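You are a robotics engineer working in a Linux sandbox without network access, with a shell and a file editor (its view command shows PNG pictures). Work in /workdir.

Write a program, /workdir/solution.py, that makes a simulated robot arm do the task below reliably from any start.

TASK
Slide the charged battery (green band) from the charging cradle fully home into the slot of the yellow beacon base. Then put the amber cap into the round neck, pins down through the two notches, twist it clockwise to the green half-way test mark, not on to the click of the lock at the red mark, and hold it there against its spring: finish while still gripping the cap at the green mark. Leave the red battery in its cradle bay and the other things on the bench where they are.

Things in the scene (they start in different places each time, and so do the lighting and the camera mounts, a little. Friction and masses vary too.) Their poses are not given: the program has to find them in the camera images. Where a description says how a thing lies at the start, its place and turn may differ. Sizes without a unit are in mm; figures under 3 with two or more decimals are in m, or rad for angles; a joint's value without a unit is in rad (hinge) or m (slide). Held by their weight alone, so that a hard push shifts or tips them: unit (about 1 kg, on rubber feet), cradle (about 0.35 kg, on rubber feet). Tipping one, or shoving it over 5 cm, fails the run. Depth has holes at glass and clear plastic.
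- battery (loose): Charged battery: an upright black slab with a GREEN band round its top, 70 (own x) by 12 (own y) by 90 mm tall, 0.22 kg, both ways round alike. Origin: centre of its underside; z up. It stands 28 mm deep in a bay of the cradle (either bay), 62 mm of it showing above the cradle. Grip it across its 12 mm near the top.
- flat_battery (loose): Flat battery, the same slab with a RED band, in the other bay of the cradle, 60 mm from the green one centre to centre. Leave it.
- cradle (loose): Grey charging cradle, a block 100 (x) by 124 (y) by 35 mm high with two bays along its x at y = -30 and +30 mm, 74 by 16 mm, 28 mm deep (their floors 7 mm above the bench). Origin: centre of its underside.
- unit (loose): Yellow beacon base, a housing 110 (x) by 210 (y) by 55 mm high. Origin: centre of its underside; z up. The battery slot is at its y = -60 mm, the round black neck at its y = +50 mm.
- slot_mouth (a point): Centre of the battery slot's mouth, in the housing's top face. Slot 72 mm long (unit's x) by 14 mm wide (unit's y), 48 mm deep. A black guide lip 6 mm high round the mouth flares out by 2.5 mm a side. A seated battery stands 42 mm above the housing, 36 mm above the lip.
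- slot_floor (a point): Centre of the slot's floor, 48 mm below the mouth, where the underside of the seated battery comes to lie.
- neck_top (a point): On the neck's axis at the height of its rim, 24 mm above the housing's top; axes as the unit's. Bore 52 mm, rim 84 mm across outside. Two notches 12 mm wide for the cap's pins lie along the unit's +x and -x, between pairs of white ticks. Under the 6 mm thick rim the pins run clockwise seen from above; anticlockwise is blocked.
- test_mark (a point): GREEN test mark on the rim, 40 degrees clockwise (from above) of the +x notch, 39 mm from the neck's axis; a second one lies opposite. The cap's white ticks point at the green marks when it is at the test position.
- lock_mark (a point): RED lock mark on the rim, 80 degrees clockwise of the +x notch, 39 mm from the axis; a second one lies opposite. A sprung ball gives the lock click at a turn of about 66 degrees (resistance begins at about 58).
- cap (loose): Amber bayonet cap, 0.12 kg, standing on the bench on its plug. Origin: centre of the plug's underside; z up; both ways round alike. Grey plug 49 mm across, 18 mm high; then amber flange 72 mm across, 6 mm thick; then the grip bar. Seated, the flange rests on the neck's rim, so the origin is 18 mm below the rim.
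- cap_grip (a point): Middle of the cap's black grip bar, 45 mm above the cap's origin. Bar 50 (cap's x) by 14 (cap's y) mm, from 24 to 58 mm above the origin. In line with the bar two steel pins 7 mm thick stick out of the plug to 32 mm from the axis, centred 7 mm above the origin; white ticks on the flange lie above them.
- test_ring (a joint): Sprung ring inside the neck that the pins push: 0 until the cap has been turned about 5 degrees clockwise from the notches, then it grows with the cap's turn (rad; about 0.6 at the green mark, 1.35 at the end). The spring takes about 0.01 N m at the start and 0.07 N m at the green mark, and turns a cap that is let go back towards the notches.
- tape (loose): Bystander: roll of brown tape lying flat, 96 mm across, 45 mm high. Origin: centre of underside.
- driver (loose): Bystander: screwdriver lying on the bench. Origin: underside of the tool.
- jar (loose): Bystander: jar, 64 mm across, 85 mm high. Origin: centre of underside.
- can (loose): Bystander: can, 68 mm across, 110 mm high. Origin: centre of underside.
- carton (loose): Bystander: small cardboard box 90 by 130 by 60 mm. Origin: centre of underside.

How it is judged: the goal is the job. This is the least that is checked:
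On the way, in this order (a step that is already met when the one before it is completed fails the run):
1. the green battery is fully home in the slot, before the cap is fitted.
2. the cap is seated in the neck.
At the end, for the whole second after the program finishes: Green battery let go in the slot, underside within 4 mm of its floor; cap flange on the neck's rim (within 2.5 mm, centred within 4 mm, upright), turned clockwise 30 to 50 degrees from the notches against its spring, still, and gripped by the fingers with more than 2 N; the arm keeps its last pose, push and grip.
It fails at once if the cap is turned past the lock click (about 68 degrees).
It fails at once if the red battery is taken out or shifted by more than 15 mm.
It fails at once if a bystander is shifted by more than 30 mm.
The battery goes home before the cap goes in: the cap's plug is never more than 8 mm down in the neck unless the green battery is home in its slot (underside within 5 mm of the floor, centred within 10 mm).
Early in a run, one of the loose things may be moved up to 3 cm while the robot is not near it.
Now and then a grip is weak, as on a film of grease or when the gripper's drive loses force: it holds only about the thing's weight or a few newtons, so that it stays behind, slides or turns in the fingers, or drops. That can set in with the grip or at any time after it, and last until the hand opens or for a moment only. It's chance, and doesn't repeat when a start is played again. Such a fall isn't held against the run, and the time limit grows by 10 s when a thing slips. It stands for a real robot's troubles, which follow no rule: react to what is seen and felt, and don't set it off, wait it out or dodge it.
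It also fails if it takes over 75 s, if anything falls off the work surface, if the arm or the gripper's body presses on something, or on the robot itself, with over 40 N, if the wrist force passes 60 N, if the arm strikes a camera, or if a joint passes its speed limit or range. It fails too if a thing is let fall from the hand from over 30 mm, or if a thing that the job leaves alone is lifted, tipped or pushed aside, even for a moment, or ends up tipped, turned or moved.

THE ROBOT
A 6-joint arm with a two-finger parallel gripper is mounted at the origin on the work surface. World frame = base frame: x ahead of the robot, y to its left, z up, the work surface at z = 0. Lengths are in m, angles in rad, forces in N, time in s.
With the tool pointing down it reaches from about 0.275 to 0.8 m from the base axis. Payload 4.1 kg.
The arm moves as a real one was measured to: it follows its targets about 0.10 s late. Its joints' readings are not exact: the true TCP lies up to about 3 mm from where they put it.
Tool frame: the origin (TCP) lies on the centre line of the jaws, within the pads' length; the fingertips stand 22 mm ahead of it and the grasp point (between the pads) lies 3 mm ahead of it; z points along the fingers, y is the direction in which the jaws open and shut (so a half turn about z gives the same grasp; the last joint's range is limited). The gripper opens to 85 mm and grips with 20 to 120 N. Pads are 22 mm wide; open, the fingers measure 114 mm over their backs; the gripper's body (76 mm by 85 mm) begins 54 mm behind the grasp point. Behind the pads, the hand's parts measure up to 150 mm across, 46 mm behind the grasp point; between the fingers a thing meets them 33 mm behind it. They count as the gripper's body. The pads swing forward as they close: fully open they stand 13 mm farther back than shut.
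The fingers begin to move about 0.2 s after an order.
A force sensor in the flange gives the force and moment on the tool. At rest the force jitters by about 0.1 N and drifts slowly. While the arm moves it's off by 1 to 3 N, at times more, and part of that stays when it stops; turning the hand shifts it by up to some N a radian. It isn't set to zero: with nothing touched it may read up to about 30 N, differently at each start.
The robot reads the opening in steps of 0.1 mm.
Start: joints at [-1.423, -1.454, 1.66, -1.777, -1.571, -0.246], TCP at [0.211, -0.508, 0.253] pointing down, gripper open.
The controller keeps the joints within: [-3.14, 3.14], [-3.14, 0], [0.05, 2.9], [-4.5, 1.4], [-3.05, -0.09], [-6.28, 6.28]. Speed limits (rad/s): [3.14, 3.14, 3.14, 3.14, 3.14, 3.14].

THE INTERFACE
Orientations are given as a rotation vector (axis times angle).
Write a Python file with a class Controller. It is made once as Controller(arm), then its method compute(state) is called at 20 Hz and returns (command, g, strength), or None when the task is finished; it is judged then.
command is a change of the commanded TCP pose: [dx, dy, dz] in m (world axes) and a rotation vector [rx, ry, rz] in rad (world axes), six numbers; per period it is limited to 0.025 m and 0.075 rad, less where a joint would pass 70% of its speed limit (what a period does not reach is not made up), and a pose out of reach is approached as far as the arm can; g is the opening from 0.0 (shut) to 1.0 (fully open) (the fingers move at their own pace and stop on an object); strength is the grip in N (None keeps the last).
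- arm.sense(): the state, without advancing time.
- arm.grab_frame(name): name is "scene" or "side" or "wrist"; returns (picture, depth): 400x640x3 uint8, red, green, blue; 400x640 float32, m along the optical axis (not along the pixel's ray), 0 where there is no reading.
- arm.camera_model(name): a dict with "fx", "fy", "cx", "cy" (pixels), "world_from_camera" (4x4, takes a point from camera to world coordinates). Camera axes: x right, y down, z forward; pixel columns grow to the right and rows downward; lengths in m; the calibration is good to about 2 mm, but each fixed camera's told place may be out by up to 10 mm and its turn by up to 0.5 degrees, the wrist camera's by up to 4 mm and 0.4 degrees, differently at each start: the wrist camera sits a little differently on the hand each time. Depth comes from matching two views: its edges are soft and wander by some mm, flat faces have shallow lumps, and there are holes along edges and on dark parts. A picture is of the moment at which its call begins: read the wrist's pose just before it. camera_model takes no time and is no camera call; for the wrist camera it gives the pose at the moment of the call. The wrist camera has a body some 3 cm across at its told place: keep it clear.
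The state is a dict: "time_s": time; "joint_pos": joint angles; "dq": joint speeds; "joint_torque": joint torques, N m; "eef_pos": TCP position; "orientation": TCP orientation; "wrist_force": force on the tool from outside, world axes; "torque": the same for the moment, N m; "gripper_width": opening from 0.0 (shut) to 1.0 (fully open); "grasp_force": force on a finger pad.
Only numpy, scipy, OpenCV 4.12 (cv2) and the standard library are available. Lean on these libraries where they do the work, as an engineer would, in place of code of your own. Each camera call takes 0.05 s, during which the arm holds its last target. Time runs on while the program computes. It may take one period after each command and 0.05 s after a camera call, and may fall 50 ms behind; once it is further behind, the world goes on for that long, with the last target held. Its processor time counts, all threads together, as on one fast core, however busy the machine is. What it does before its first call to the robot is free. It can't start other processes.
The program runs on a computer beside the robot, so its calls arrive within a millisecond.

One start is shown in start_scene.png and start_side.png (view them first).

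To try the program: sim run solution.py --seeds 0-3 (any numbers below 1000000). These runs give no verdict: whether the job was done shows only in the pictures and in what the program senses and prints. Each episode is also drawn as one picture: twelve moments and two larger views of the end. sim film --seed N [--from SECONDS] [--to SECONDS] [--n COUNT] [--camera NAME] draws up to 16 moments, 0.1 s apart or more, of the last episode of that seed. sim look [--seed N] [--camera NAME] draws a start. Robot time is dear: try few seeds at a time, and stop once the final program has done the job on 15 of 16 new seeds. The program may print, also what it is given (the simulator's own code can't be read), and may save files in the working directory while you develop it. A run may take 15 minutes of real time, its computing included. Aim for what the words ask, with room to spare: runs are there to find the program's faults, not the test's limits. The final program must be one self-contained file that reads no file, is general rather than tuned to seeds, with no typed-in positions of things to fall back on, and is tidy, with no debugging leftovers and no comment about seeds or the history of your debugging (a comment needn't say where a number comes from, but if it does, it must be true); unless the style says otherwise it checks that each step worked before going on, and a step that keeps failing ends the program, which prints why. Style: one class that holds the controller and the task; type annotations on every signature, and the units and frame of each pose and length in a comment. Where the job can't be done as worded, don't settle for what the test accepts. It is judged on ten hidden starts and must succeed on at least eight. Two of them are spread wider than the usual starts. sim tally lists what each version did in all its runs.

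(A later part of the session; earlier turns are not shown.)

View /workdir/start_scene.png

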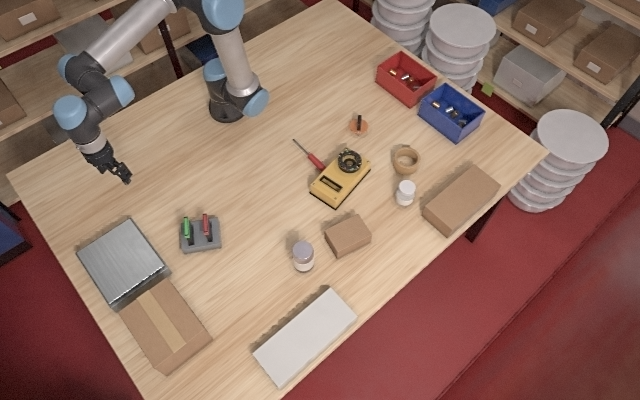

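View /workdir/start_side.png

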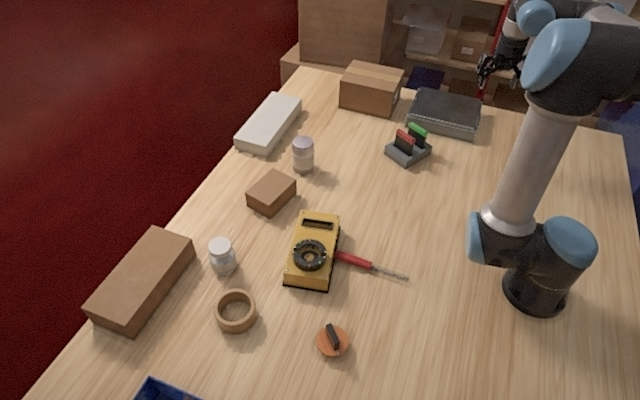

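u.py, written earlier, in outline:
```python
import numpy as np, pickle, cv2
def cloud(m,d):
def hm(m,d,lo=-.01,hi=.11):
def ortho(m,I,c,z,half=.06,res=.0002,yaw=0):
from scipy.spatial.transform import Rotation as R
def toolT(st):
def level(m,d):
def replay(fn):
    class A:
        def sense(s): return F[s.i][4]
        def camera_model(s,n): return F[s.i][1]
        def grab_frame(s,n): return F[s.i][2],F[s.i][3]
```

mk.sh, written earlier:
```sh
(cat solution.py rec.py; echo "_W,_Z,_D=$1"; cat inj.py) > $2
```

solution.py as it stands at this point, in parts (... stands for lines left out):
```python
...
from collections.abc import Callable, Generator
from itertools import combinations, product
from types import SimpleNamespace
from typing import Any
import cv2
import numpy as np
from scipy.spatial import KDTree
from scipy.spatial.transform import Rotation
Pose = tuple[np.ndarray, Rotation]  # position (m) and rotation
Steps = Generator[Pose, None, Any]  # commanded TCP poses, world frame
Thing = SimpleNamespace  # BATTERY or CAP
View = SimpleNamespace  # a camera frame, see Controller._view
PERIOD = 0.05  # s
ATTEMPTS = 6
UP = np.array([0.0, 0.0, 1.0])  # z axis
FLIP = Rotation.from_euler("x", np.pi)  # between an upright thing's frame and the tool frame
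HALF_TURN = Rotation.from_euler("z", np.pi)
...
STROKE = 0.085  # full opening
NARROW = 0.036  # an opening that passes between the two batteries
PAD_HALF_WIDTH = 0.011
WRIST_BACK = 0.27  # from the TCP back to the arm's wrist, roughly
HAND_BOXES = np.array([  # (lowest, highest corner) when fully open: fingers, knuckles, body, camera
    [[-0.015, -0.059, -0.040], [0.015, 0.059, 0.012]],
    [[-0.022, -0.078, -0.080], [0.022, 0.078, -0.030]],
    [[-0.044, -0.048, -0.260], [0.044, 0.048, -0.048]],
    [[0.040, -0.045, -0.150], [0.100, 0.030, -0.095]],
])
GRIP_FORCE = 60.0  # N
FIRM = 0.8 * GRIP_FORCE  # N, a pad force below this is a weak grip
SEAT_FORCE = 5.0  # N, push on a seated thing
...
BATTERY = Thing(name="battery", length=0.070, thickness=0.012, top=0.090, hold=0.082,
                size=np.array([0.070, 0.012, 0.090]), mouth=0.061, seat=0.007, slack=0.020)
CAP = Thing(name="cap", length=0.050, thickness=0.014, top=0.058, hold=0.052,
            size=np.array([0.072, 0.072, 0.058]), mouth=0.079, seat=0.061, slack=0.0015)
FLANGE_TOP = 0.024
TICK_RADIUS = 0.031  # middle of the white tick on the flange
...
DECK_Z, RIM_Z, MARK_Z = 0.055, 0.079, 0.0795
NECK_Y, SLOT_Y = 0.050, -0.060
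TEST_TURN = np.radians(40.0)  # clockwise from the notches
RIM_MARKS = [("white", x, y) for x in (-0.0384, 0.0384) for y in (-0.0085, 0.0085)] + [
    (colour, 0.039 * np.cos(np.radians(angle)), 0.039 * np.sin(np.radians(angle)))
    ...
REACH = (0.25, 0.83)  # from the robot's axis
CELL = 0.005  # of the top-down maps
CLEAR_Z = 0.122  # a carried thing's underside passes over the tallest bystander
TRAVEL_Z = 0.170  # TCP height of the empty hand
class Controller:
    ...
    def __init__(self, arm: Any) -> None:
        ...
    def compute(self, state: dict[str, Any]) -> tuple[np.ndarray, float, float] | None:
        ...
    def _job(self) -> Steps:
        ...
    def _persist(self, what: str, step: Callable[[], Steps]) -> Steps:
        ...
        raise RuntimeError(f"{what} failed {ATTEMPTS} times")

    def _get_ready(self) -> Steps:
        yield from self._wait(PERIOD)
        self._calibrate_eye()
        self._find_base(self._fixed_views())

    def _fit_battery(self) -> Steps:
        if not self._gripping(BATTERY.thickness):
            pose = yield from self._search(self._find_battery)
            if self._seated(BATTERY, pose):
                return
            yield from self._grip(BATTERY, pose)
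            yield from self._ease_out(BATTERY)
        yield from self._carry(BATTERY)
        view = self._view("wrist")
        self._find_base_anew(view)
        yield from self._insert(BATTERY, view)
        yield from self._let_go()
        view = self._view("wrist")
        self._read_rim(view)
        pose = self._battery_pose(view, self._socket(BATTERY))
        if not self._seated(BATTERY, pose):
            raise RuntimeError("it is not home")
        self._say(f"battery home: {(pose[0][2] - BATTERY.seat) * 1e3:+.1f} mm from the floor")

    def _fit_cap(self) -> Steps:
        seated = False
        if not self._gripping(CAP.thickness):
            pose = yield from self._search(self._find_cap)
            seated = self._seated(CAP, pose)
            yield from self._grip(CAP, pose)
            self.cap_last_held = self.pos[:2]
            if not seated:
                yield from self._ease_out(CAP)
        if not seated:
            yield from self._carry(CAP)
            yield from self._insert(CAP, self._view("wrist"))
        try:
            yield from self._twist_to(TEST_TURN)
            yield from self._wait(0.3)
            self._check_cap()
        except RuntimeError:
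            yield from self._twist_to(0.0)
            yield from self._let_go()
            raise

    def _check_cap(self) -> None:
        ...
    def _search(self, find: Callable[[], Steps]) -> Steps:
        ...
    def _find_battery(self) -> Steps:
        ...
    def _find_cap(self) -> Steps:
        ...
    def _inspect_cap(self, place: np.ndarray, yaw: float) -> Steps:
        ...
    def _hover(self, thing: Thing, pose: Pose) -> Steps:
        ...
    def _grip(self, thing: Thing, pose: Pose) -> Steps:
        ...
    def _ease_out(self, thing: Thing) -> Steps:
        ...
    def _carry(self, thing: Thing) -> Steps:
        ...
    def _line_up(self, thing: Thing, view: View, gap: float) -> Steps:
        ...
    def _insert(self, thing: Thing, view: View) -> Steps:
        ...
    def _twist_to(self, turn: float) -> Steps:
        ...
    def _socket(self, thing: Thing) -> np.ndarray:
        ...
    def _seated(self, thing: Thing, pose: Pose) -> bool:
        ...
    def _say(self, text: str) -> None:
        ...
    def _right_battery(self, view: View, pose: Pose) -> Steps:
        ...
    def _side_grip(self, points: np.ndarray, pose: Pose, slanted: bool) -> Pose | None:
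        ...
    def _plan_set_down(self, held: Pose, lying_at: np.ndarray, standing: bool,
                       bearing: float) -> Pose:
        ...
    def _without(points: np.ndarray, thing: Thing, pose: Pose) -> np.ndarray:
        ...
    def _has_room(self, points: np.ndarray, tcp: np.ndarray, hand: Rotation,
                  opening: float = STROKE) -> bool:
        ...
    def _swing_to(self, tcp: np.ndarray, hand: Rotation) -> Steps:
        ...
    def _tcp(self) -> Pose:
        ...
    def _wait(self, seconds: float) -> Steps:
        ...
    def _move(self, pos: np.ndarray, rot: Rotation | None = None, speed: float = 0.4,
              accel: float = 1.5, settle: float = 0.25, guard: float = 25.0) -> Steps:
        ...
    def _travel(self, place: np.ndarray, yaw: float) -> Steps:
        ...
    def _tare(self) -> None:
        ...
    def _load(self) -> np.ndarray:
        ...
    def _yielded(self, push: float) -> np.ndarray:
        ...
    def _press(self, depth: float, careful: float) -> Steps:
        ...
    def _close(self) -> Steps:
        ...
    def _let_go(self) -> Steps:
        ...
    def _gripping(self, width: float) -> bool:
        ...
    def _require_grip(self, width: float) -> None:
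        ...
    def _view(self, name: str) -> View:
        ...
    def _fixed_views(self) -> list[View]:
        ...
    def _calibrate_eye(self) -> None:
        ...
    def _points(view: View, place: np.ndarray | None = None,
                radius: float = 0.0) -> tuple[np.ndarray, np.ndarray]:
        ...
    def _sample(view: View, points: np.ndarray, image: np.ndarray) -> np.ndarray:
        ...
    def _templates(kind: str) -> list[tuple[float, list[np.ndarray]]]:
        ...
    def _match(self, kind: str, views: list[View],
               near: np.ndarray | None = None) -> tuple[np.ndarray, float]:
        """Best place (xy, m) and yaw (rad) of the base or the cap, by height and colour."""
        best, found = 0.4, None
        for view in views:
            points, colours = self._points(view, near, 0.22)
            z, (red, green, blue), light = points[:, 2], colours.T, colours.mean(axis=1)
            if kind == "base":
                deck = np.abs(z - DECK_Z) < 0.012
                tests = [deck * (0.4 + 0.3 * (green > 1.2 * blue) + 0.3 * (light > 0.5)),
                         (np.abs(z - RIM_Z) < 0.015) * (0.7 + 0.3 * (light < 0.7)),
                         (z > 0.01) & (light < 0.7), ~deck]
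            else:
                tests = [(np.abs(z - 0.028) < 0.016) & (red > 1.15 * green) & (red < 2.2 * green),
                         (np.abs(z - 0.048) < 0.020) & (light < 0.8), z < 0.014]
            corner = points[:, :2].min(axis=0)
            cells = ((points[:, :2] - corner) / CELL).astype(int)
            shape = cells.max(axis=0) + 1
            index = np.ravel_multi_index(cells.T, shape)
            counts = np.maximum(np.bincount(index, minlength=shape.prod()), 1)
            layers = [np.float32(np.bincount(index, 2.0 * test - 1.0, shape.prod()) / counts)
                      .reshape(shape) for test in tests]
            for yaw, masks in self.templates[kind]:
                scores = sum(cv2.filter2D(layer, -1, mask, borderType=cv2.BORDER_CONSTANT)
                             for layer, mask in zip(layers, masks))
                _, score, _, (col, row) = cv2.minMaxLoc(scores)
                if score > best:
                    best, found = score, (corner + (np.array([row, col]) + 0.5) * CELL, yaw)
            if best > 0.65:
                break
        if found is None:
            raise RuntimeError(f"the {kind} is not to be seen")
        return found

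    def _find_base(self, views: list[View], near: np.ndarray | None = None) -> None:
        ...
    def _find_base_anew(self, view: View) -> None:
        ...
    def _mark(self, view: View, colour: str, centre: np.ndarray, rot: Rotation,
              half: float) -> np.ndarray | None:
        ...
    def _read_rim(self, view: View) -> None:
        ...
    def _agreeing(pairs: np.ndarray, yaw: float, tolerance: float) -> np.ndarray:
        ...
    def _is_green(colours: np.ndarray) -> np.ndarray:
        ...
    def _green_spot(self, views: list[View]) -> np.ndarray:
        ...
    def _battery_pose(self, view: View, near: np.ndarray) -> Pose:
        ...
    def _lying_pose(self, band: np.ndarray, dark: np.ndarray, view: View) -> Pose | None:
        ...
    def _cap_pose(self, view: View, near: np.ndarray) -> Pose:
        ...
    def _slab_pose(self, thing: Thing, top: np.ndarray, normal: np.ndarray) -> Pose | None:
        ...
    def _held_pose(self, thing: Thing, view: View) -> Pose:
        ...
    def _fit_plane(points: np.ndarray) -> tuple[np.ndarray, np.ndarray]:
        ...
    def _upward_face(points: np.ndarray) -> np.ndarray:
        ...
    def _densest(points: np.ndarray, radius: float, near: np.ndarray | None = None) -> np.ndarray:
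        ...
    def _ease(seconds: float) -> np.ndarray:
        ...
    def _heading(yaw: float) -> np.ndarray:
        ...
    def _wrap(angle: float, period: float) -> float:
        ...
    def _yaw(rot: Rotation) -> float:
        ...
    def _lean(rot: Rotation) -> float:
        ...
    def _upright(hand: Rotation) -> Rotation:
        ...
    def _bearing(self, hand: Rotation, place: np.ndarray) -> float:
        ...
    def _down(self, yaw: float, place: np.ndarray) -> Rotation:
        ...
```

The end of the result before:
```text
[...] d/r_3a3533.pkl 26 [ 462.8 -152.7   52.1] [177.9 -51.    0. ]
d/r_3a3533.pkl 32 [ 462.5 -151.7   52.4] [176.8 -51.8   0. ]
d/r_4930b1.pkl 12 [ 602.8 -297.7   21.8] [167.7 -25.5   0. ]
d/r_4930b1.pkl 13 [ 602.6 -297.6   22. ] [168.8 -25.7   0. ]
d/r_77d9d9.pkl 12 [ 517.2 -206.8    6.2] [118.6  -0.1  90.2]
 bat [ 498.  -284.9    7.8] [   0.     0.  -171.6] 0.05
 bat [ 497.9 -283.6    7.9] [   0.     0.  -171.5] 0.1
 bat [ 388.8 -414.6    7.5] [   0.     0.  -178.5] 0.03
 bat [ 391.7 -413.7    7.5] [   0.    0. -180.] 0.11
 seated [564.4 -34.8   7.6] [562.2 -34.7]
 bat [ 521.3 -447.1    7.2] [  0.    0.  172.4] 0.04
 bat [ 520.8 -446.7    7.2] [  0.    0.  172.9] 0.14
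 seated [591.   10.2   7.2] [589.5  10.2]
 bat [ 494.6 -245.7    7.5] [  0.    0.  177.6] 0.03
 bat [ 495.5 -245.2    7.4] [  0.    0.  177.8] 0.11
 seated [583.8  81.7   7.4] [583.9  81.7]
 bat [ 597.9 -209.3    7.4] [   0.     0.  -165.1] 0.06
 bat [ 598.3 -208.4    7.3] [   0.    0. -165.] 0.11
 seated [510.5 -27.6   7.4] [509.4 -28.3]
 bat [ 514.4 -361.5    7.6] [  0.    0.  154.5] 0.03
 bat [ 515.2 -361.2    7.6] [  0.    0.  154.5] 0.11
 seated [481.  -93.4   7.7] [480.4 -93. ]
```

```bash
cd /workdir; sh mk.sh "11.1,.135,(0.2,.3)" devb.py; sim run devb.py --seeds 21;  sh mk.sh "11.1,.19,(.9,1.2)" devb.py; sim run devb.py --seeds 24
```

```text
seed 21: ran (38.54 s, 0.94 s of it while the program computed)
  peaks (forces smoothed over 0.04 s; joint_speed as a share of its limit): {'wrist_N': 8.67, 'joint_speed': 0.57}
  printed:
    d/r_4b48ad.pkl
    INJECTED drop at 6.5 [ 0.6142 -0.2959  0.2038]
    [  7.7 s] fitting the battery: it has slipped out of the fingers
    [ 22.9 s] battery home: +0.4 mm from the floor
    [ 37.2 s] done: cap turned 39.8 deg, -0.1 mm from its seat, 0.1 mm off centre, gripped with 60 N
seed 21 drawn, picture: /workdir/pics/film_23_21.png
1 run
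seed 24: ran (40.18 s, 1.18 s of it while the program computed)
  peaks (forces smoothed over 0.04 s; joint_speed as a share of its limit): {'wrist_N': 12.79, 'joint_speed': 0.45}
  printed:
    d/r_90b2e9.pkl
    INJECTED drop at 7.59 [ 0.4676 -0.1581  0.2039]
    [  8.8 s] fitting the battery: it has slipped out of the fingers
    [ 24.5 s] battery home: +0.5 mm from the floor
    [ 38.8 s] done: cap turned 39.7 deg, +0.1 mm from its seat, 0.4 mm off centre, gripped with 60 N
seed 24 drawn, picture: /workdir/pics/film_24_24.png
1 run
```

```bash
cd /workdir; python3 - <<'E'
s=open('solution.py').read()
def rep(a,b,n=1):
    global s
    assert s.count(a)>=1,a
    s=s.replace(a,b)
a=s.index("    def _fit_battery("); b=s.index("    def _fit_cap(")
s=s[:a]+'''    def _fit_battery(self) -> Steps:
        seated = False
        if not self._gripping(BATTERY.thickness):
            pose = yield from self._search(self._find_battery)
            seated = self._seated(BATTERY, pose)
            if not seated:
                yield from self._grip(BATTERY, pose)
                yield from self._ease_out(BATTERY)
        if not seated:
            yield from self._carry(BATTERY)
            view = self._view("wrist")
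            self._find_base_anew(view)
            yield from self._insert(BATTERY, view)
        yield from self._let_go()
        self._check_battery()

    def _check_battery(self) -> None:
        """Make sure that the battery, let go, stands on the slot's floor."""
        view = self._view("wrist")
        try:
            self._read_rim(view)
        except RuntimeError:
            self._find_base_anew(view)
        pose = self._battery_pose(view, self._socket(BATTERY))
        report = f"{(pose[0][2] - BATTERY.seat) * 1e3:+.1f} mm from the slot's floor"
        if not self._seated(BATTERY, pose):
            raise RuntimeError(f"it is not home, {report}")
        self._say(f"battery home, {report}")

'''+s[b:]
rep("(z > 0.01) & (light < 0.7), ~deck]","((z > 0.01) & (light < 0.7)) | (z > 0.085), ~deck]")
open('solution.py','w').write(s)
E
awk 'length>100{print FILENAME":"FNR": "length}' solution.py; sed -n 75,520p solution.py
cat > off3.py <<'E'
from u import *
import solution,glob,re,types
src=open('solution.py').read().replace("        return found\n","        self.score=best\n        return found\n")
exec(src,solution.__dict__)
from solution import *
def tint(F,g,gam,veil):
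    return [(f[0],f[1],np.clip(((f[2]/255.)**gam*g*(1-veil)+veil)*255,0,255).astype('u1'),f[3],f[4]) for f in F]
for fn in sorted(glob.glob('d/r_*.pkl')):
    C,V,F,L=replay(fn); F0=list(F); out=[]
    W=[i for i,f in enumerate(F) if f[0]=='wrist']
    for par in (((1,1,1),1,0),((1.08,1,.88),1.3,0),((.93,1,1.1),.8,.08)):
        F[:12]=tint(F0[:12],*par); o=[]
        fx=[V(1),V(2)]
        for k in ('base','cap'):
            r=[]
            for v in fx:
                try: p,y=C._match(k,[v]); r.append(p); o.append('%.2f'%C.score)
                except RuntimeError: o.append('----')
            o.append('d%3.0f'%(np.linalg.norm(r[0]-r[1])*1e3) if len(r)==2 else 'd---')
        try:
            g=C._green_spot(fx); n=sum(C._is_green(C._points(v)[1]).sum() for v in fx); C._battery_pose(V(5),g); C._battery_pose(V(6),g); o.append('g%d'%n)
        except RuntimeError as e: o.append(str(e))
        out.append(' '.join(o))
    print(fn[4:10],' | '.join(out),flush=True)
E
timeout 1500 python3 off3.py
```

```text
solution.py:189: 101
solution.py:348: 101
solution.py:481: 106
solution.py:627: 101
solution.py:779: 101
solution.py:791: 103
solution.py:949: 101
class Controller:
    """The task, with the perception and motion it needs."""

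    def __init__(self, arm: Any) -> None:
        cv2.setNumThreads(1)
        self.arm = arm
        self.templates = {"base": self._templates("base"), "cap": self._templates("cap")}
        self.task: Steps | None = None
        self.state: dict[str, Any] = {}
        self.pos, self.rot = np.zeros(3), Rotation.identity()  # commanded TCP pose, m, world
        self.parking = (self.pos, self.rot)  # start pose, out of the cameras' way, m, world
        self.opening = STROKE  # commanded, m
        self.free = np.zeros(6)  # wrist force (N) and moment (N m) with nothing touched, world axes
        self.eye_shift = np.zeros(3)  # correction of the wrist camera's place, m, tool frame
        self.depth_gain = 1.0  # correction of the wrist camera's depth
        self.neck, self.base_yaw = np.zeros(2), 0.0  # neck's axis (xy, m) and rad, world
        self.cap_last_held: np.ndarray | None = None  # xy, m, world
        self.jams = 0  # insertions that stuck since the last one that went home

    def compute(self, state: dict[str, Any]) -> tuple[np.ndarray, float, float] | None:
        """Advance the task by one period."""
        self.state = state
        if self.task is None:
            self.pos, self.rot = self.parking = self._tcp()
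            self.task = self._job()
        if self.cap_last_held is not None and self._gripping(CAP.thickness):
            self.cap_last_held = state["eef_pos"][:2].copy()
        try:
            pos, rot = next(self.task)
        except StopIteration:
            return None
        except RuntimeError as error:
            self._say(f"stopped: {error}")
            return None
        command = np.r_[pos - self.pos, (rot * self.rot.inv()).as_rotvec()]
        self.pos, self.rot = pos, rot
        return command, self.opening / STROKE, GRIP_FORCE

    # ------------------------------------------------------------------ the task

    def _job(self) -> Steps:
        yield from self._persist("getting ready", self._get_ready)
        yield from self._persist("fitting the battery", self._fit_battery)
        yield from self._persist("fitting the cap", self._fit_cap)

    def _persist(self, what: str, step: Callable[[], Steps]) -> Steps:
        """Run a step until it works; give up after ATTEMPTS tries."""
        for _ in range(ATTEMPTS):
            try:
                return (yield from step())
            except (RuntimeError, ValueError) as error:
                self._say(f"{what}: {error}")
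        raise RuntimeError(f"{what} failed {ATTEMPTS} times")

    def _get_ready(self) -> Steps:
        yield from self._wait(PERIOD)
        self._calibrate_eye()
        self._find_base(self._fixed_views())

    def _fit_battery(self) -> Steps:
        seated = False
        if not self._gripping(BATTERY.thickness):
            pose = yield from self._search(self._find_battery)
            seated = self._seated(BATTERY, pose)
            if not seated:
                yield from self._grip(BATTERY, pose)
                yield from self._ease_out(BATTERY)
        if not seated:
            yield from self._carry(BATTERY)
            view = self._view("wrist")
            self._find_base_anew(view)
            yield from self._insert(BATTERY, view)
        yield from self._let_go()
        self._check_battery()

    def _check_battery(self) -> None:
        """Make sure that the battery, let go, stands on the slot's floor."""
        view = self._view("wrist")
        try:
            self._read_rim(view)
        except RuntimeError:
            self._find_base_anew(view)
        pose = self._battery_pose(view, self._socket(BATTERY))
        report = f"{(pose[0][2] - BATTERY.seat) * 1e3:+.1f} mm from the slot's floor"
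        if not self._seated(BATTERY, pose):
            raise RuntimeError(f"it is not home, {report}")
        self._say(f"battery home, {report}")

    def _fit_cap(self) -> Steps:
        seated = False
        if not self._gripping(CAP.thickness):
            pose = yield from self._search(self._find_cap)
            seated = self._seated(CAP, pose)
            yield from self._grip(CAP, pose)
            self.cap_last_held = self.pos[:2]
            if not seated:
                yield from self._ease_out(CAP)
        if not seated:
            yield from self._carry(CAP)
            yield from self._insert(CAP, self._view("wrist"))
        try:
            yield from self._twist_to(TEST_TURN)
            yield from self._wait(0.3)
            self._check_cap()
        except RuntimeError:
            yield from self._twist_to(0.0)
            yield from self._let_go()
            raise

    def _check_cap(self) -> None:
        """Make sure that the cap is seated, at the green mark and firmly gripped."""
        view = self._view("wrist")
        self._read_rim(view)
        pos, rot = self._held_pose(CAP, view)
        tick = self._mark(view, "white", pos + rot.apply([TICK_RADIUS, 0.0, FLANGE_TOP]), rot, 0.007)
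        x, y = self._heading(self._yaw(rot)) if tick is None else tick[:2] - self.neck
        turn = self._wrap(self.base_yaw - np.arctan2(y, x), np.pi)
        grip = self.state["grasp_force"]
        report = (f"cap turned {np.degrees(turn):.1f} deg, {(pos[2] - CAP.seat) * 1e3:+.1f} mm from"
                  f" its seat, {np.linalg.norm(pos[:2] - self.neck) * 1e3:.1f} mm off centre,"
                  f" gripped with {grip:.0f} N")
        if (not self._seated(CAP, (pos, rot)) or abs(turn - TEST_TURN) > np.radians(5.0)
                or grip < GRIP_FORCE / 4):
            raise RuntimeError(report)
        self._say(f"done: {report}")

    def _search(self, find: Callable[[], Steps]) -> Steps:
        """Look for a thing with the hand empty, a second time with the arm out of the way."""
        yield from self._let_go()
        try:
            return (yield from find())
        except RuntimeError as error:
            self._say(f"{error}; looking again")
        yield from self._let_go()
        yield from self._move(*self.parking)
        return (yield from find())

    def _find_battery(self) -> Steps:
        """Look for the green battery, and stand it up if it has fallen; returns its pose."""
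        place = self._green_spot(self._fixed_views())
        for _ in range(3):
            yield from self._travel(place, np.arctan2(place[1], place[0]))
            view = self._view("wrist")
            pose = self._battery_pose(view, place)
            if pose[1].apply([0.0, 1.0, 0.0])[2] < 0.6:
                yield from self._hover(BATTERY, pose)
                return self._battery_pose(self._view("wrist"), pose[0][:2])
            self._say("the battery has fallen over")
            place = yield from self._right_battery(view, pose)
        raise RuntimeError("the battery will not stand")

    def _find_cap(self) -> Steps:
        """Look for the cap, standing on the bench or else where it was lost; returns its pose."""
        try:
            return (yield from self._inspect_cap(*self._match("cap", self._fixed_views())))
        except RuntimeError:
            if self.cap_last_held is None:
                raise
        yield from self._let_go()
        return (yield from self._inspect_cap(self.cap_last_held, self.base_yaw))

    def _inspect_cap(self, place: np.ndarray, yaw: float) -> Steps:
        """Measure the cap near place (xy, m) and yaw (rad) from close by; returns its pose."""
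        yield from self._travel(place, yaw)
        pose = self._cap_pose(self._view("wrist"), place)
        yield from self._hover(CAP, pose)
        return self._cap_pose(self._view("wrist"), pose[0][:2])

    def _hover(self, thing: Thing, pose: Pose) -> Steps:
        """Bring the hand, pointing down, close above a thing's top for a better look."""
        top = pose[0] + pose[1].apply(thing.top * UP)
        self.opening = NARROW
        height = 0.045 + thing.length / 2 * np.sin(self._lean(pose[1]))
        yield from self._move(top + height * UP, self._down(self._yaw(pose[1]), top))

    def _grip(self, thing: Thing, pose: Pose) -> Steps:
        """Come down on a thing and grip it across its thickness, slanting the hand if it leans."""
        pos, rot = pose
        grip = pos + rot.apply(thing.hold * UP)
        hands = sorted((rot * FLIP, rot * FLIP * HALF_TURN),
                       key=lambda hand: (hand * self.rot.inv()).magnitude())
        if self._lean(rot) > np.radians(15.0):
            hands += [min((hand * Rotation.from_euler("y", pitch) for pitch in (-0.35, 0.35)),
                          key=lambda eased: self._lean(eased * FLIP)) for hand in hands]
            yield from self._move(np.r_[self.pos[:2], TRAVEL_Z + 0.05])
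            others = self._without(self._points(self._view("wrist"), pos[:2], 0.3)[0], thing, pose)
            hands = [hand for hand in hands if self._has_room(others, grip, hand, NARROW)]
            if not hands:
                raise RuntimeError(f"the hand cannot get at the {thing.name} as it lies")
            yield from self._swing_to(grip - hands[0].apply(0.035 * UP), hands[0])
        yield from self._move(grip - hands[0].apply(0.035 * UP), hands[0], settle=0.0)
        yield from self._move(grip, speed=0.1, settle=0.1, guard=12.0)
        self._tare()
        yield from self._close()
        if not self._gripping(thing.thickness) or self.state["grasp_force"] < FIRM:
            yield from self._let_go()
            raise RuntimeError(f"the fingers have no firm hold of the {thing.name}")

    def _ease_out(self, thing: Thing) -> Steps:
        """Lift the gripped thing a little; put it back unless it comes along, firmly held."""
        before = self._held_pose(thing, self._view("wrist"))[0]
        yield from self._move(self.pos + 0.012 * UP, settle=0.15)
        risen = self._held_pose(thing, self._view("wrist"))[0] - before
        if np.linalg.norm(risen - 0.012 * UP) > 0.003 or self.state["grasp_force"] < FIRM:
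            yield from self._move(self.pos - np.clip(risen[2] - 0.002, 0.0, 0.010) * UP, settle=0.0)
            yield from self._let_go()
            raise RuntimeError(f"the grip on the {thing.name} is weak")

    def _carry(self, thing: Thing) -> Steps:
        """Lift the held thing clear of everything and take it over its socket."""
        yield from self._move(np.r_[self.pos[:2], CLEAR_Z + thing.hold], accel=0.8, settle=0.0)
        view = self._view("wrist")
        hang = np.linalg.norm(view.tcp - self._held_pose(thing, view)[0])
        if hang > thing.hold + 0.005:
            yield from self._move(np.r_[self.pos[:2], CLEAR_Z + hang], accel=0.8, settle=0.0)
        if self._lean(self.rot * FLIP) > 0.3:
            yield from self._move(self.pos, self._upright(self.rot), settle=0.0)
        place = self._socket(thing)
        yield from self._move(np.r_[place, self.pos[2]], self._down(self.base_yaw, place))
        self._require_grip(thing.thickness)

    def _line_up(self, thing: Thing, view: View, gap: float) -> Steps:
        """Hold the thing upright and square to the base, gap (m) above its socket's mouth."""
        pos, rot = self._held_pose(thing, view)
        yaw = self._yaw(rot) + self._wrap(self.base_yaw - self._yaw(rot), np.pi)
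        turn = Rotation.from_rotvec(yaw * UP) * rot.inv()
        probe = 0.0012 * self._heading(2.4 * self.jams) if self.jams else 0.0  # m, after a jam
        goal = np.r_[self._socket(thing) + probe, thing.mouth + gap]
        yield from self._move(goal + turn.apply(view.tcp - pos), turn * view.tool, guard=12.0)

    def _insert(self, thing: Thing, view: View) -> Steps:
        """Line the held thing up, first by the given view, and lower it on to its seat."""
        yield from self._line_up(thing, view, 0.012)
        view = self._view("wrist")
        try:
            self._read_rim(view)
        except RuntimeError:  # draw back so that the held thing does not hide the base
            yield from self._move(np.r_[self.pos[:2], CLEAR_Z + thing.hold], settle=0.0)
            yield from self._move(self.pos - 0.06 * np.r_[self._heading(self._yaw(self.rot)), 0.0])
            self._find_base_anew(self._view("wrist"))
            raise
        yield from self._line_up(thing, view, 0.004)
        yield from self._press(thing.mouth + 0.004 - thing.seat, careful=0.015)
        gap = self._held_pose(thing, self._view("wrist"))[0][2] - thing.seat
        if gap > thing.slack:
            self.jams += 1
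            raise RuntimeError(f"it stuck {gap * 1e3:.0f} mm short of its seat")
        self.jams = 0

    def _twist_to(self, turn: float) -> Steps:
        """Turn the hand to turn (rad) clockwise of the notches, with a light push on the seat."""
        start = self.rot
        angle = self._wrap(self.base_yaw - turn - self._yaw(start), np.pi)
        for share in np.r_[self._ease(abs(angle) / 0.5), np.ones(6)]:
            if self._load()[5] * np.sign(angle) < -0.5:
                raise RuntimeError("the cap will not turn")
            yield self._yielded(SEAT_FORCE), Rotation.from_rotvec(share * angle * UP) * start

    def _socket(self, thing: Thing) -> np.ndarray:
        """Where a thing goes into the base: xy, m."""
        offset = SLOT_Y - NECK_Y if thing is BATTERY else 0.0
        return self.neck + offset * self._heading(self.base_yaw + np.pi / 2)

    def _seated(self, thing: Thing, pose: Pose) -> bool:
        return bool(np.linalg.norm(pose[0][:2] - self._socket(thing)) < 0.006
                    and abs(pose[0][2] - thing.seat) < 0.002)

    def _say(self, text: str) -> None:
        print(f"[{self.state['time_s']:5.1f} s] {text}")

    # ------------------------------------------------------------------ a fallen battery

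    def _right_battery(self, view: View, pose: Pose) -> Steps:
        """Take the lying battery across its width and set it down in a free place (returned: xy, m).

        With the hand slanted 45 degrees one way for taking it and the other way for setting it
        down, it comes to stand. Where there is no room for that it is only moved, still lying.
        """
        pos, rot = pose
        points, _ = self._points(view, pos[:2], 0.3)
        slanted = self._side_grip(points, pose, True)
        chosen = slanted or self._side_grip(points, pose, False)
        if chosen is None:
            raise RuntimeError("the hand cannot get at the battery as it lies")
        grip, hand = chosen
        held = (hand.inv().apply(pos - grip), hand.inv() * rot)  # battery's pose, m, tool frame
        middle = pos + rot.apply(BATTERY.top / 2 * UP)
        goal, goal_hand = self._plan_set_down(held, middle[:2], bool(slanted),
                                              self._bearing(hand, grip))
        self.opening = STROKE
        yield from self._swing_to(grip, hand)
        yield from self._move(grip + 0.004 * UP, speed=0.25, guard=12.0)
        yield from self._press(0.009, careful=0.009)  # the fingertips feel for the bench
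        yield from self._move(self._tcp()[0] + 0.006 * UP, settle=0.0)  # room for the pads' swing
        yield from self._close()
        self._require_grip(BATTERY.length)
        yield from self._swing_to(goal, goal_hand)
        self._require_grip(BATTERY.length)
        yield from self._move(goal + 0.008 * UP, speed=0.25, guard=12.0)
        yield from self._press(0.009, careful=0.009)
        yield from self._let_go()
        return (goal + goal_hand.apply(held[0] + held[1].apply(BATTERY.top * UP)))[:2]

    def _side_grip(self, points: np.ndarray, pose: Pose, slanted: bool) -> Pose | None:
        """A TCP pose (m) across the lying battery's width that is clear of the points (m)."""
        pos, rot = pose
        others = self._without(points, BATTERY, pose)
        # In the battery's frame: the hand's turn about x (rad), the TCP's y and choices of z (m).
        pitch, y, stations = ((0.75 * np.pi, 0.013, [0.080]) if slanted
                              else (0.5 * np.pi, 0.010, [0.045, 0.030, 0.060, 0.015, 0.075]))
        for z in stations:
            grip = pos + rot.apply([0.0, y, z])
            hands = [rot * Rotation.from_euler("zx", [side * np.pi / 2, pitch]) for side in (1, -1)]
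            if not slanted:
                hands.sort(key=lambda hand: abs(self._bearing(hand, grip)))
            for hand in hands:
                if self._has_room(others, grip, hand):
                    return grip, hand
        return None

    def _plan_set_down(self, held: Pose, lying_at: np.ndarray, standing: bool,
                       bearing: float) -> Pose:
        """A TCP pose (m) that puts the battery (held: its pose in the tool frame) on free bench.

        It comes to stand, or to lie with room for a slanted grip, not far from lying_at (xy, m).
        The hand's bearing (rad) is changed as little as may be.
        """
        points = np.vstack([self._points(view)[0] for view in self._fixed_views()])
        itself = (np.linalg.norm(points[:, :2] - lying_at, axis=1) < 0.06) & (points[:, 2] < 0.03)
        clutter = points[(points[:, 2] > 0.018) & ~itself]
        spots = np.array([radius * self._heading(angle) for radius, angle
                          in product(np.arange(0.40, 0.66, 0.03), np.arange(-1.0, 1.01, 0.06))])
        room = KDTree(clutter[:, :2]).query(spots)[0]
        merit = np.minimum(room, 0.14) - 0.15 * np.linalg.norm(spots - lying_at, axis=1)
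        rest = Rotation.identity() if standing else Rotation.from_euler("x", np.pi / 2)
        height = (BATTERY.top if standing else BATTERY.thickness) / 2
        best = np.argsort(-merit)[:20]
        for spot in spots[best[room[best] > 0.08]]:
            hands = [Rotation.from_rotvec(yaw * UP) * rest * held[1].inv()
                     for yaw in np.arange(0.0, 2 * np.pi, np.pi / 6)]
            for hand in sorted(hands, key=lambda hand: abs(self._bearing(hand, spot) - bearing)):
                rot = hand * held[1]
                pos = np.r_[spot, height] - rot.apply(BATTERY.top / 2 * UP)
                tcp = pos - hand.apply(held[0])
                if self._has_room(clutter, tcp, hand) and (
                        standing or self._side_grip(clutter, (pos, rot), True)):
                    return tcp, hand
        raise RuntimeError("there is no free place on the bench for the battery")

    @staticmethod
    def _without(points: np.ndarray, thing: Thing, pose: Pose) -> np.ndarray:
        """The points (m) that do not belong to a thing at that pose."""
        own = pose[1].inv().apply(points - pose[0]) - thing.top / 2 * UP  # m, from its middle
        return points[(np.abs(own) > thing.size / 2 + 0.007).any(axis=1)]

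    def _has_room(self, points: np.ndarray, tcp: np.ndarray, hand: Rotation,
                  opening: float = STROKE) -> bool:
        """Whether the hand, at an opening (m), can come down to a pose (m) past the points (m)."""
        boxes = HAND_BOXES.copy()
        boxes[:2, :, 1] -= (STROKE - opening) * np.array([[-0.5, 0.5], [-0.25, 0.25]])
        wrist = tcp - hand.apply(WRIST_BACK * UP)
        corners = np.array([corner for box in boxes[1:] for corner in product(*box.T)])
        if (not 0.30 < np.hypot(*wrist[:2]) < 0.83 or abs(self._bearing(hand, tcp)) > 2.8
                or self._lean(hand * FLIP) > np.radians(62.0)
                or (tcp + hand.apply(corners))[:, 2].min() < 0.003):
            return False
        points = points[(points[:, 2] > 0.008) & (np.linalg.norm(points - tcp, axis=1) < 0.25)][::2]
        for height in np.arange(0.0, 0.12, 0.02):
            own = hand.inv().apply(points - tcp - height * UP)[:, None]  # m, tool frame
            if ((own > boxes[:, 0]) & (own < boxes[:, 1])).all(axis=2).sum() > 5:
                return False
        return True

    def _swing_to(self, tcp: np.ndarray, hand: Rotation) -> Steps:
        """Go high above a TCP pose (m): rise, point down, travel and turn, then slant."""
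        height = CLEAR_Z + BATTERY.top if self.opening == 0.0 else max(TRAVEL_Z, self.pos[2])
        yield from self._move(np.r_[self.pos[:2], height], accel=0.8, settle=0.0)
        yield from self._move(self.pos, self._upright(self.rot), settle=0.0)
        if abs(self._bearing(hand, tcp) - self._bearing(self.rot, self.pos)) > 3.0:
            outward = np.arctan2(self.pos[1], self.pos[0])
            yield from self._move(self.pos, self._down(outward, self.pos), settle=0.0)
        yield from self._move(np.r_[tcp[:2], height], self._upright(hand), settle=0.0)
        yield from self._move(self.pos, hand, settle=0.0)

    # ------------------------------------------------------------------ motion

    def _tcp(self) -> Pose:
        """The measured TCP pose."""
        return self.state["eef_pos"].copy(), Rotation.from_rotvec(self.state["orientation"])

    def _wait(self, seconds: float) -> Steps:
        for _ in range(round(seconds / PERIOD)):
            yield self.pos, self.rot

    def _move(self, pos: np.ndarray, rot: Rotation | None = None, speed: float = 0.4,
              accel: float = 1.5, settle: float = 0.25, guard: float = 25.0) -> Steps:
        """Move the TCP to pos (m) and rot; back off if the force changes by guard (N).

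        The path is straight in polar coordinates about the robot's axis, and the hand turns along
        with it, so that it neither cuts in close to the robot nor winds up the last joint.
        """
        start, start_rot, force = self.pos, self.rot, self.state["wrist_force"].copy()
        swing = (np.arctan2(pos[1], pos[0]) - np.arctan2(start[1], start[0])) * UP
        unswing = Rotation.from_rotvec(-swing)
        shift = unswing.apply(pos) - start
        turn = (unswing * (start_rot if rot is None else rot) * start_rot.inv()).as_rotvec()
        length = np.hypot(np.linalg.norm(shift), swing[2] * max(np.hypot(*start[:2]), np.hypot(*pos[:2])))
        angle = max(np.linalg.norm(turn), np.linalg.norm(turn + swing))
        seconds = max(np.pi / 2 * max(length / speed, angle / 1.2),
                      np.pi * np.sqrt(max(length / accel, angle / 8.0) / 2))
        for share in np.r_[self._ease(seconds), np.ones(round(settle / PERIOD))]:
            if np.linalg.norm(self.state["wrist_force"] - force) > guard:
                back = self._tcp()[0] - 0.002 * (pos - start) / max(length, 0.002) - self.pos
                yield self.pos + np.clip(back, -0.014, 0.014), self.rot
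                raise RuntimeError("the hand ran into something")
            swung = Rotation.from_rotvec(share * swing)
            yield (swung.apply(start + share * shift),
                   swung * Rotation.from_rotvec(share * turn) * start_rot)
        reached, reached_rot = self._tcp()
        if settle >= 0.25 and (np.linalg.norm(reached - self.pos) > 0.004
                               or (reached_rot * self.rot.inv()).magnitude() > 0.02):
            self.pos, self.rot = reached, reached_rot
            raise RuntimeError("the arm did not reach its goal")

    def _travel(self, place: np.ndarray, yaw: float) -> Steps:
        """Take the empty hand, pointing down, over place (xy, m), its x along yaw (rad)."""
        if self._lean(self.rot * FLIP) > 0.2:
            yield from self._move(self.pos, self._upright(self.rot), settle=0.0)
        height = TRAVEL_Z + (0.03 if np.linalg.norm(place - self.neck) < 0.15 else 0.0)
        yield from self._move(np.r_[place, height], self._down(yaw, place))

    def _tare(self) -> None:
        self.free = np.r_[self.state["wrist_force"], self.state["torque"]]

    def _load(self) -> np.ndarray:
        """Force (N) and moment (N m) on the tool since the last tare, world axes."""
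        return np.r_[self.state["wrist_force"], self.state["torque"]] - self.free

    def _yielded(self, push: float) -> np.ndarray:
        """The next TCP position (m) that gives way sideways and tends to a downward push (N)."""
        force = self._load()
        side = np.linalg.norm(force[:2])
        give = force[:2] / max(side, 1.0) * np.clip((side - 1.5) * 2e-5, 0.0, 2e-4)
        return self.pos + np.r_[give, np.clip((force[2] - push) * 1.2e-5, -1e-4, 4e-4)]

    def _press(self, depth: float, careful: float) -> Steps:
16bc99 0.68 0.56 d  8 0.88 0.65 d 12 g237 | 0.74 0.59 d  8 0.90 0.66 d 10 g202 | 0.51 0.44 d  8 0.80 0.48 d  5 g201
3a3533 0.77 0.66 d 11 0.93 0.63 d 21 g251 | 0.78 0.66 d 16 0.90 0.62 d 21 g223 | 0.72 0.57 d 11 0.86 ---- d--- g159
3baa05 0.80 0.71 d 17 0.93 0.57 d 21 g250 | 0.82 0.71 d 17 0.92 0.63 d 21 g213 | 0.71 0.61 d 17 0.81 0.41 d 17 g239
3c2744 0.83 0.59 d 13 0.89 0.48 d 25 g291 | 0.83 0.63 d 13 0.79 0.50 d 25 g249 | 0.79 0.50 d 13 0.83 ---- d--- g295
410f2c 0.85 0.57 d  6 0.87 0.57 d 14 g246 | 0.85 0.61 d  6 0.88 0.61 d 18 g216 | 0.83 0.49 d  6 0.78 ---- d--- the battery's pose is not clear
4930b1 0.76 0.80 d  0 0.93 0.55 d  7 g227 | 0.77 0.80 d  0 0.90 0.54 d  7 g205 | 0.70 0.69 d  0 0.83 0.45 d  7 g223
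4b48ad 0.76 0.80 d  0 0.93 0.55 d  7 g227 | 0.77 0.80 d  0 0.90 0.54 d  7 g205 | 0.70 0.69 d  0 0.83 0.45 d  7 g223
77d9d9 0.71 0.57 d  4 0.92 0.45 d  6 g283 | 0.75 0.60 d  4 0.91 0.47 d  6 g259 | 0.66 ---- d--- 0.88 ---- d--- g248
90b2e9 0.77 0.66 d 11 0.93 0.63 d 21 g251 | 0.78 0.66 d 16 0.90 0.62 d 21 g223 | 0.72 0.57 d 11 0.86 ---- d--- g159
9a48aa 0.79 0.77 d 14 0.93 0.73 d 10 g162 | 0.78 0.77 d 14 0.92 0.73 d 10 g134 | 0.78 0.65 d 14 0.86 0.55 d  9 the battery's pose is not clear
9fb02b 0.74 0.48 d 13 0.74 ---- d--- g213 | 0.80 0.59 d 13 0.76 0.49 d 14 g168 | 0.64 ---- d--- 0.46 ---- d--- g179
a0c0a0 0.69 0.56 d  6 0.90 0.68 d  6 g241 | 0.74 0.59 d  6 0.90 0.68 d  6 g208 | 0.57 0.48 d  6 0.67 0.56 d  6 g203
a883f7 0.85 0.72 d 20 0.93 0.57 d 21 g228 | 0.86 0.73 d 20 0.93 0.54 d 21 g188 | 0.82 0.57 d 20 0.80 0.47 d 17 the battery's pose is not clear
b1bcf7 0.83 0.66 d 16 0.91 0.56 d  6 g313 | 0.83 0.68 d 16 0.87 0.58 d 12 g278 | 0.76 0.55 d 16 0.80 0.46 d  6 g293
be2a2a 0.81 0.66 d 22 0.93 0.54 d 15 g260 | 0.84 0.67 d 22 0.92 0.54 d 15 g234 | 0.74 0.47 d 22 0.89 ---- d--- g214
c38701 0.84 0.65 d 15 0.94 0.64 d 23 g200 | 0.85 0.66 d 15 0.94 0.68 d 21 g166 | 0.76 0.53 d 15 0.85 ---- d--- g173
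cc56d4 0.77 0.70 d 23 0.82 0.50 d 18 g206 | 0.78 0.71 d 23 0.82 0.54 d 22 g175 | 0.64 0.61 d 23 0.51 ---- d--- g173
ce0845 0.71 0.57 d  4 0.92 0.45 d  6 g283 | 0.75 0.60 d  4 0.91 0.47 d  6 g259 | 0.66 ---- d--- 0.88 ---- d--- g248
db94c1 0.76 0.80 d  0 0.93 0.55 d  7 g227 | 0.77 0.80 d  0 0.90 0.54 d  7 g205 | 0.70 0.69 d  0 0.83 0.45 d  7 g223
eaf1ef 0.67 0.47 d 14 0.80 0.44 d  5 g203 | 0.72 0.57 d 14 0.81 0.66 d  7 g162 | 0.58 ---- d--- 0.44 ---- d--- g170
```

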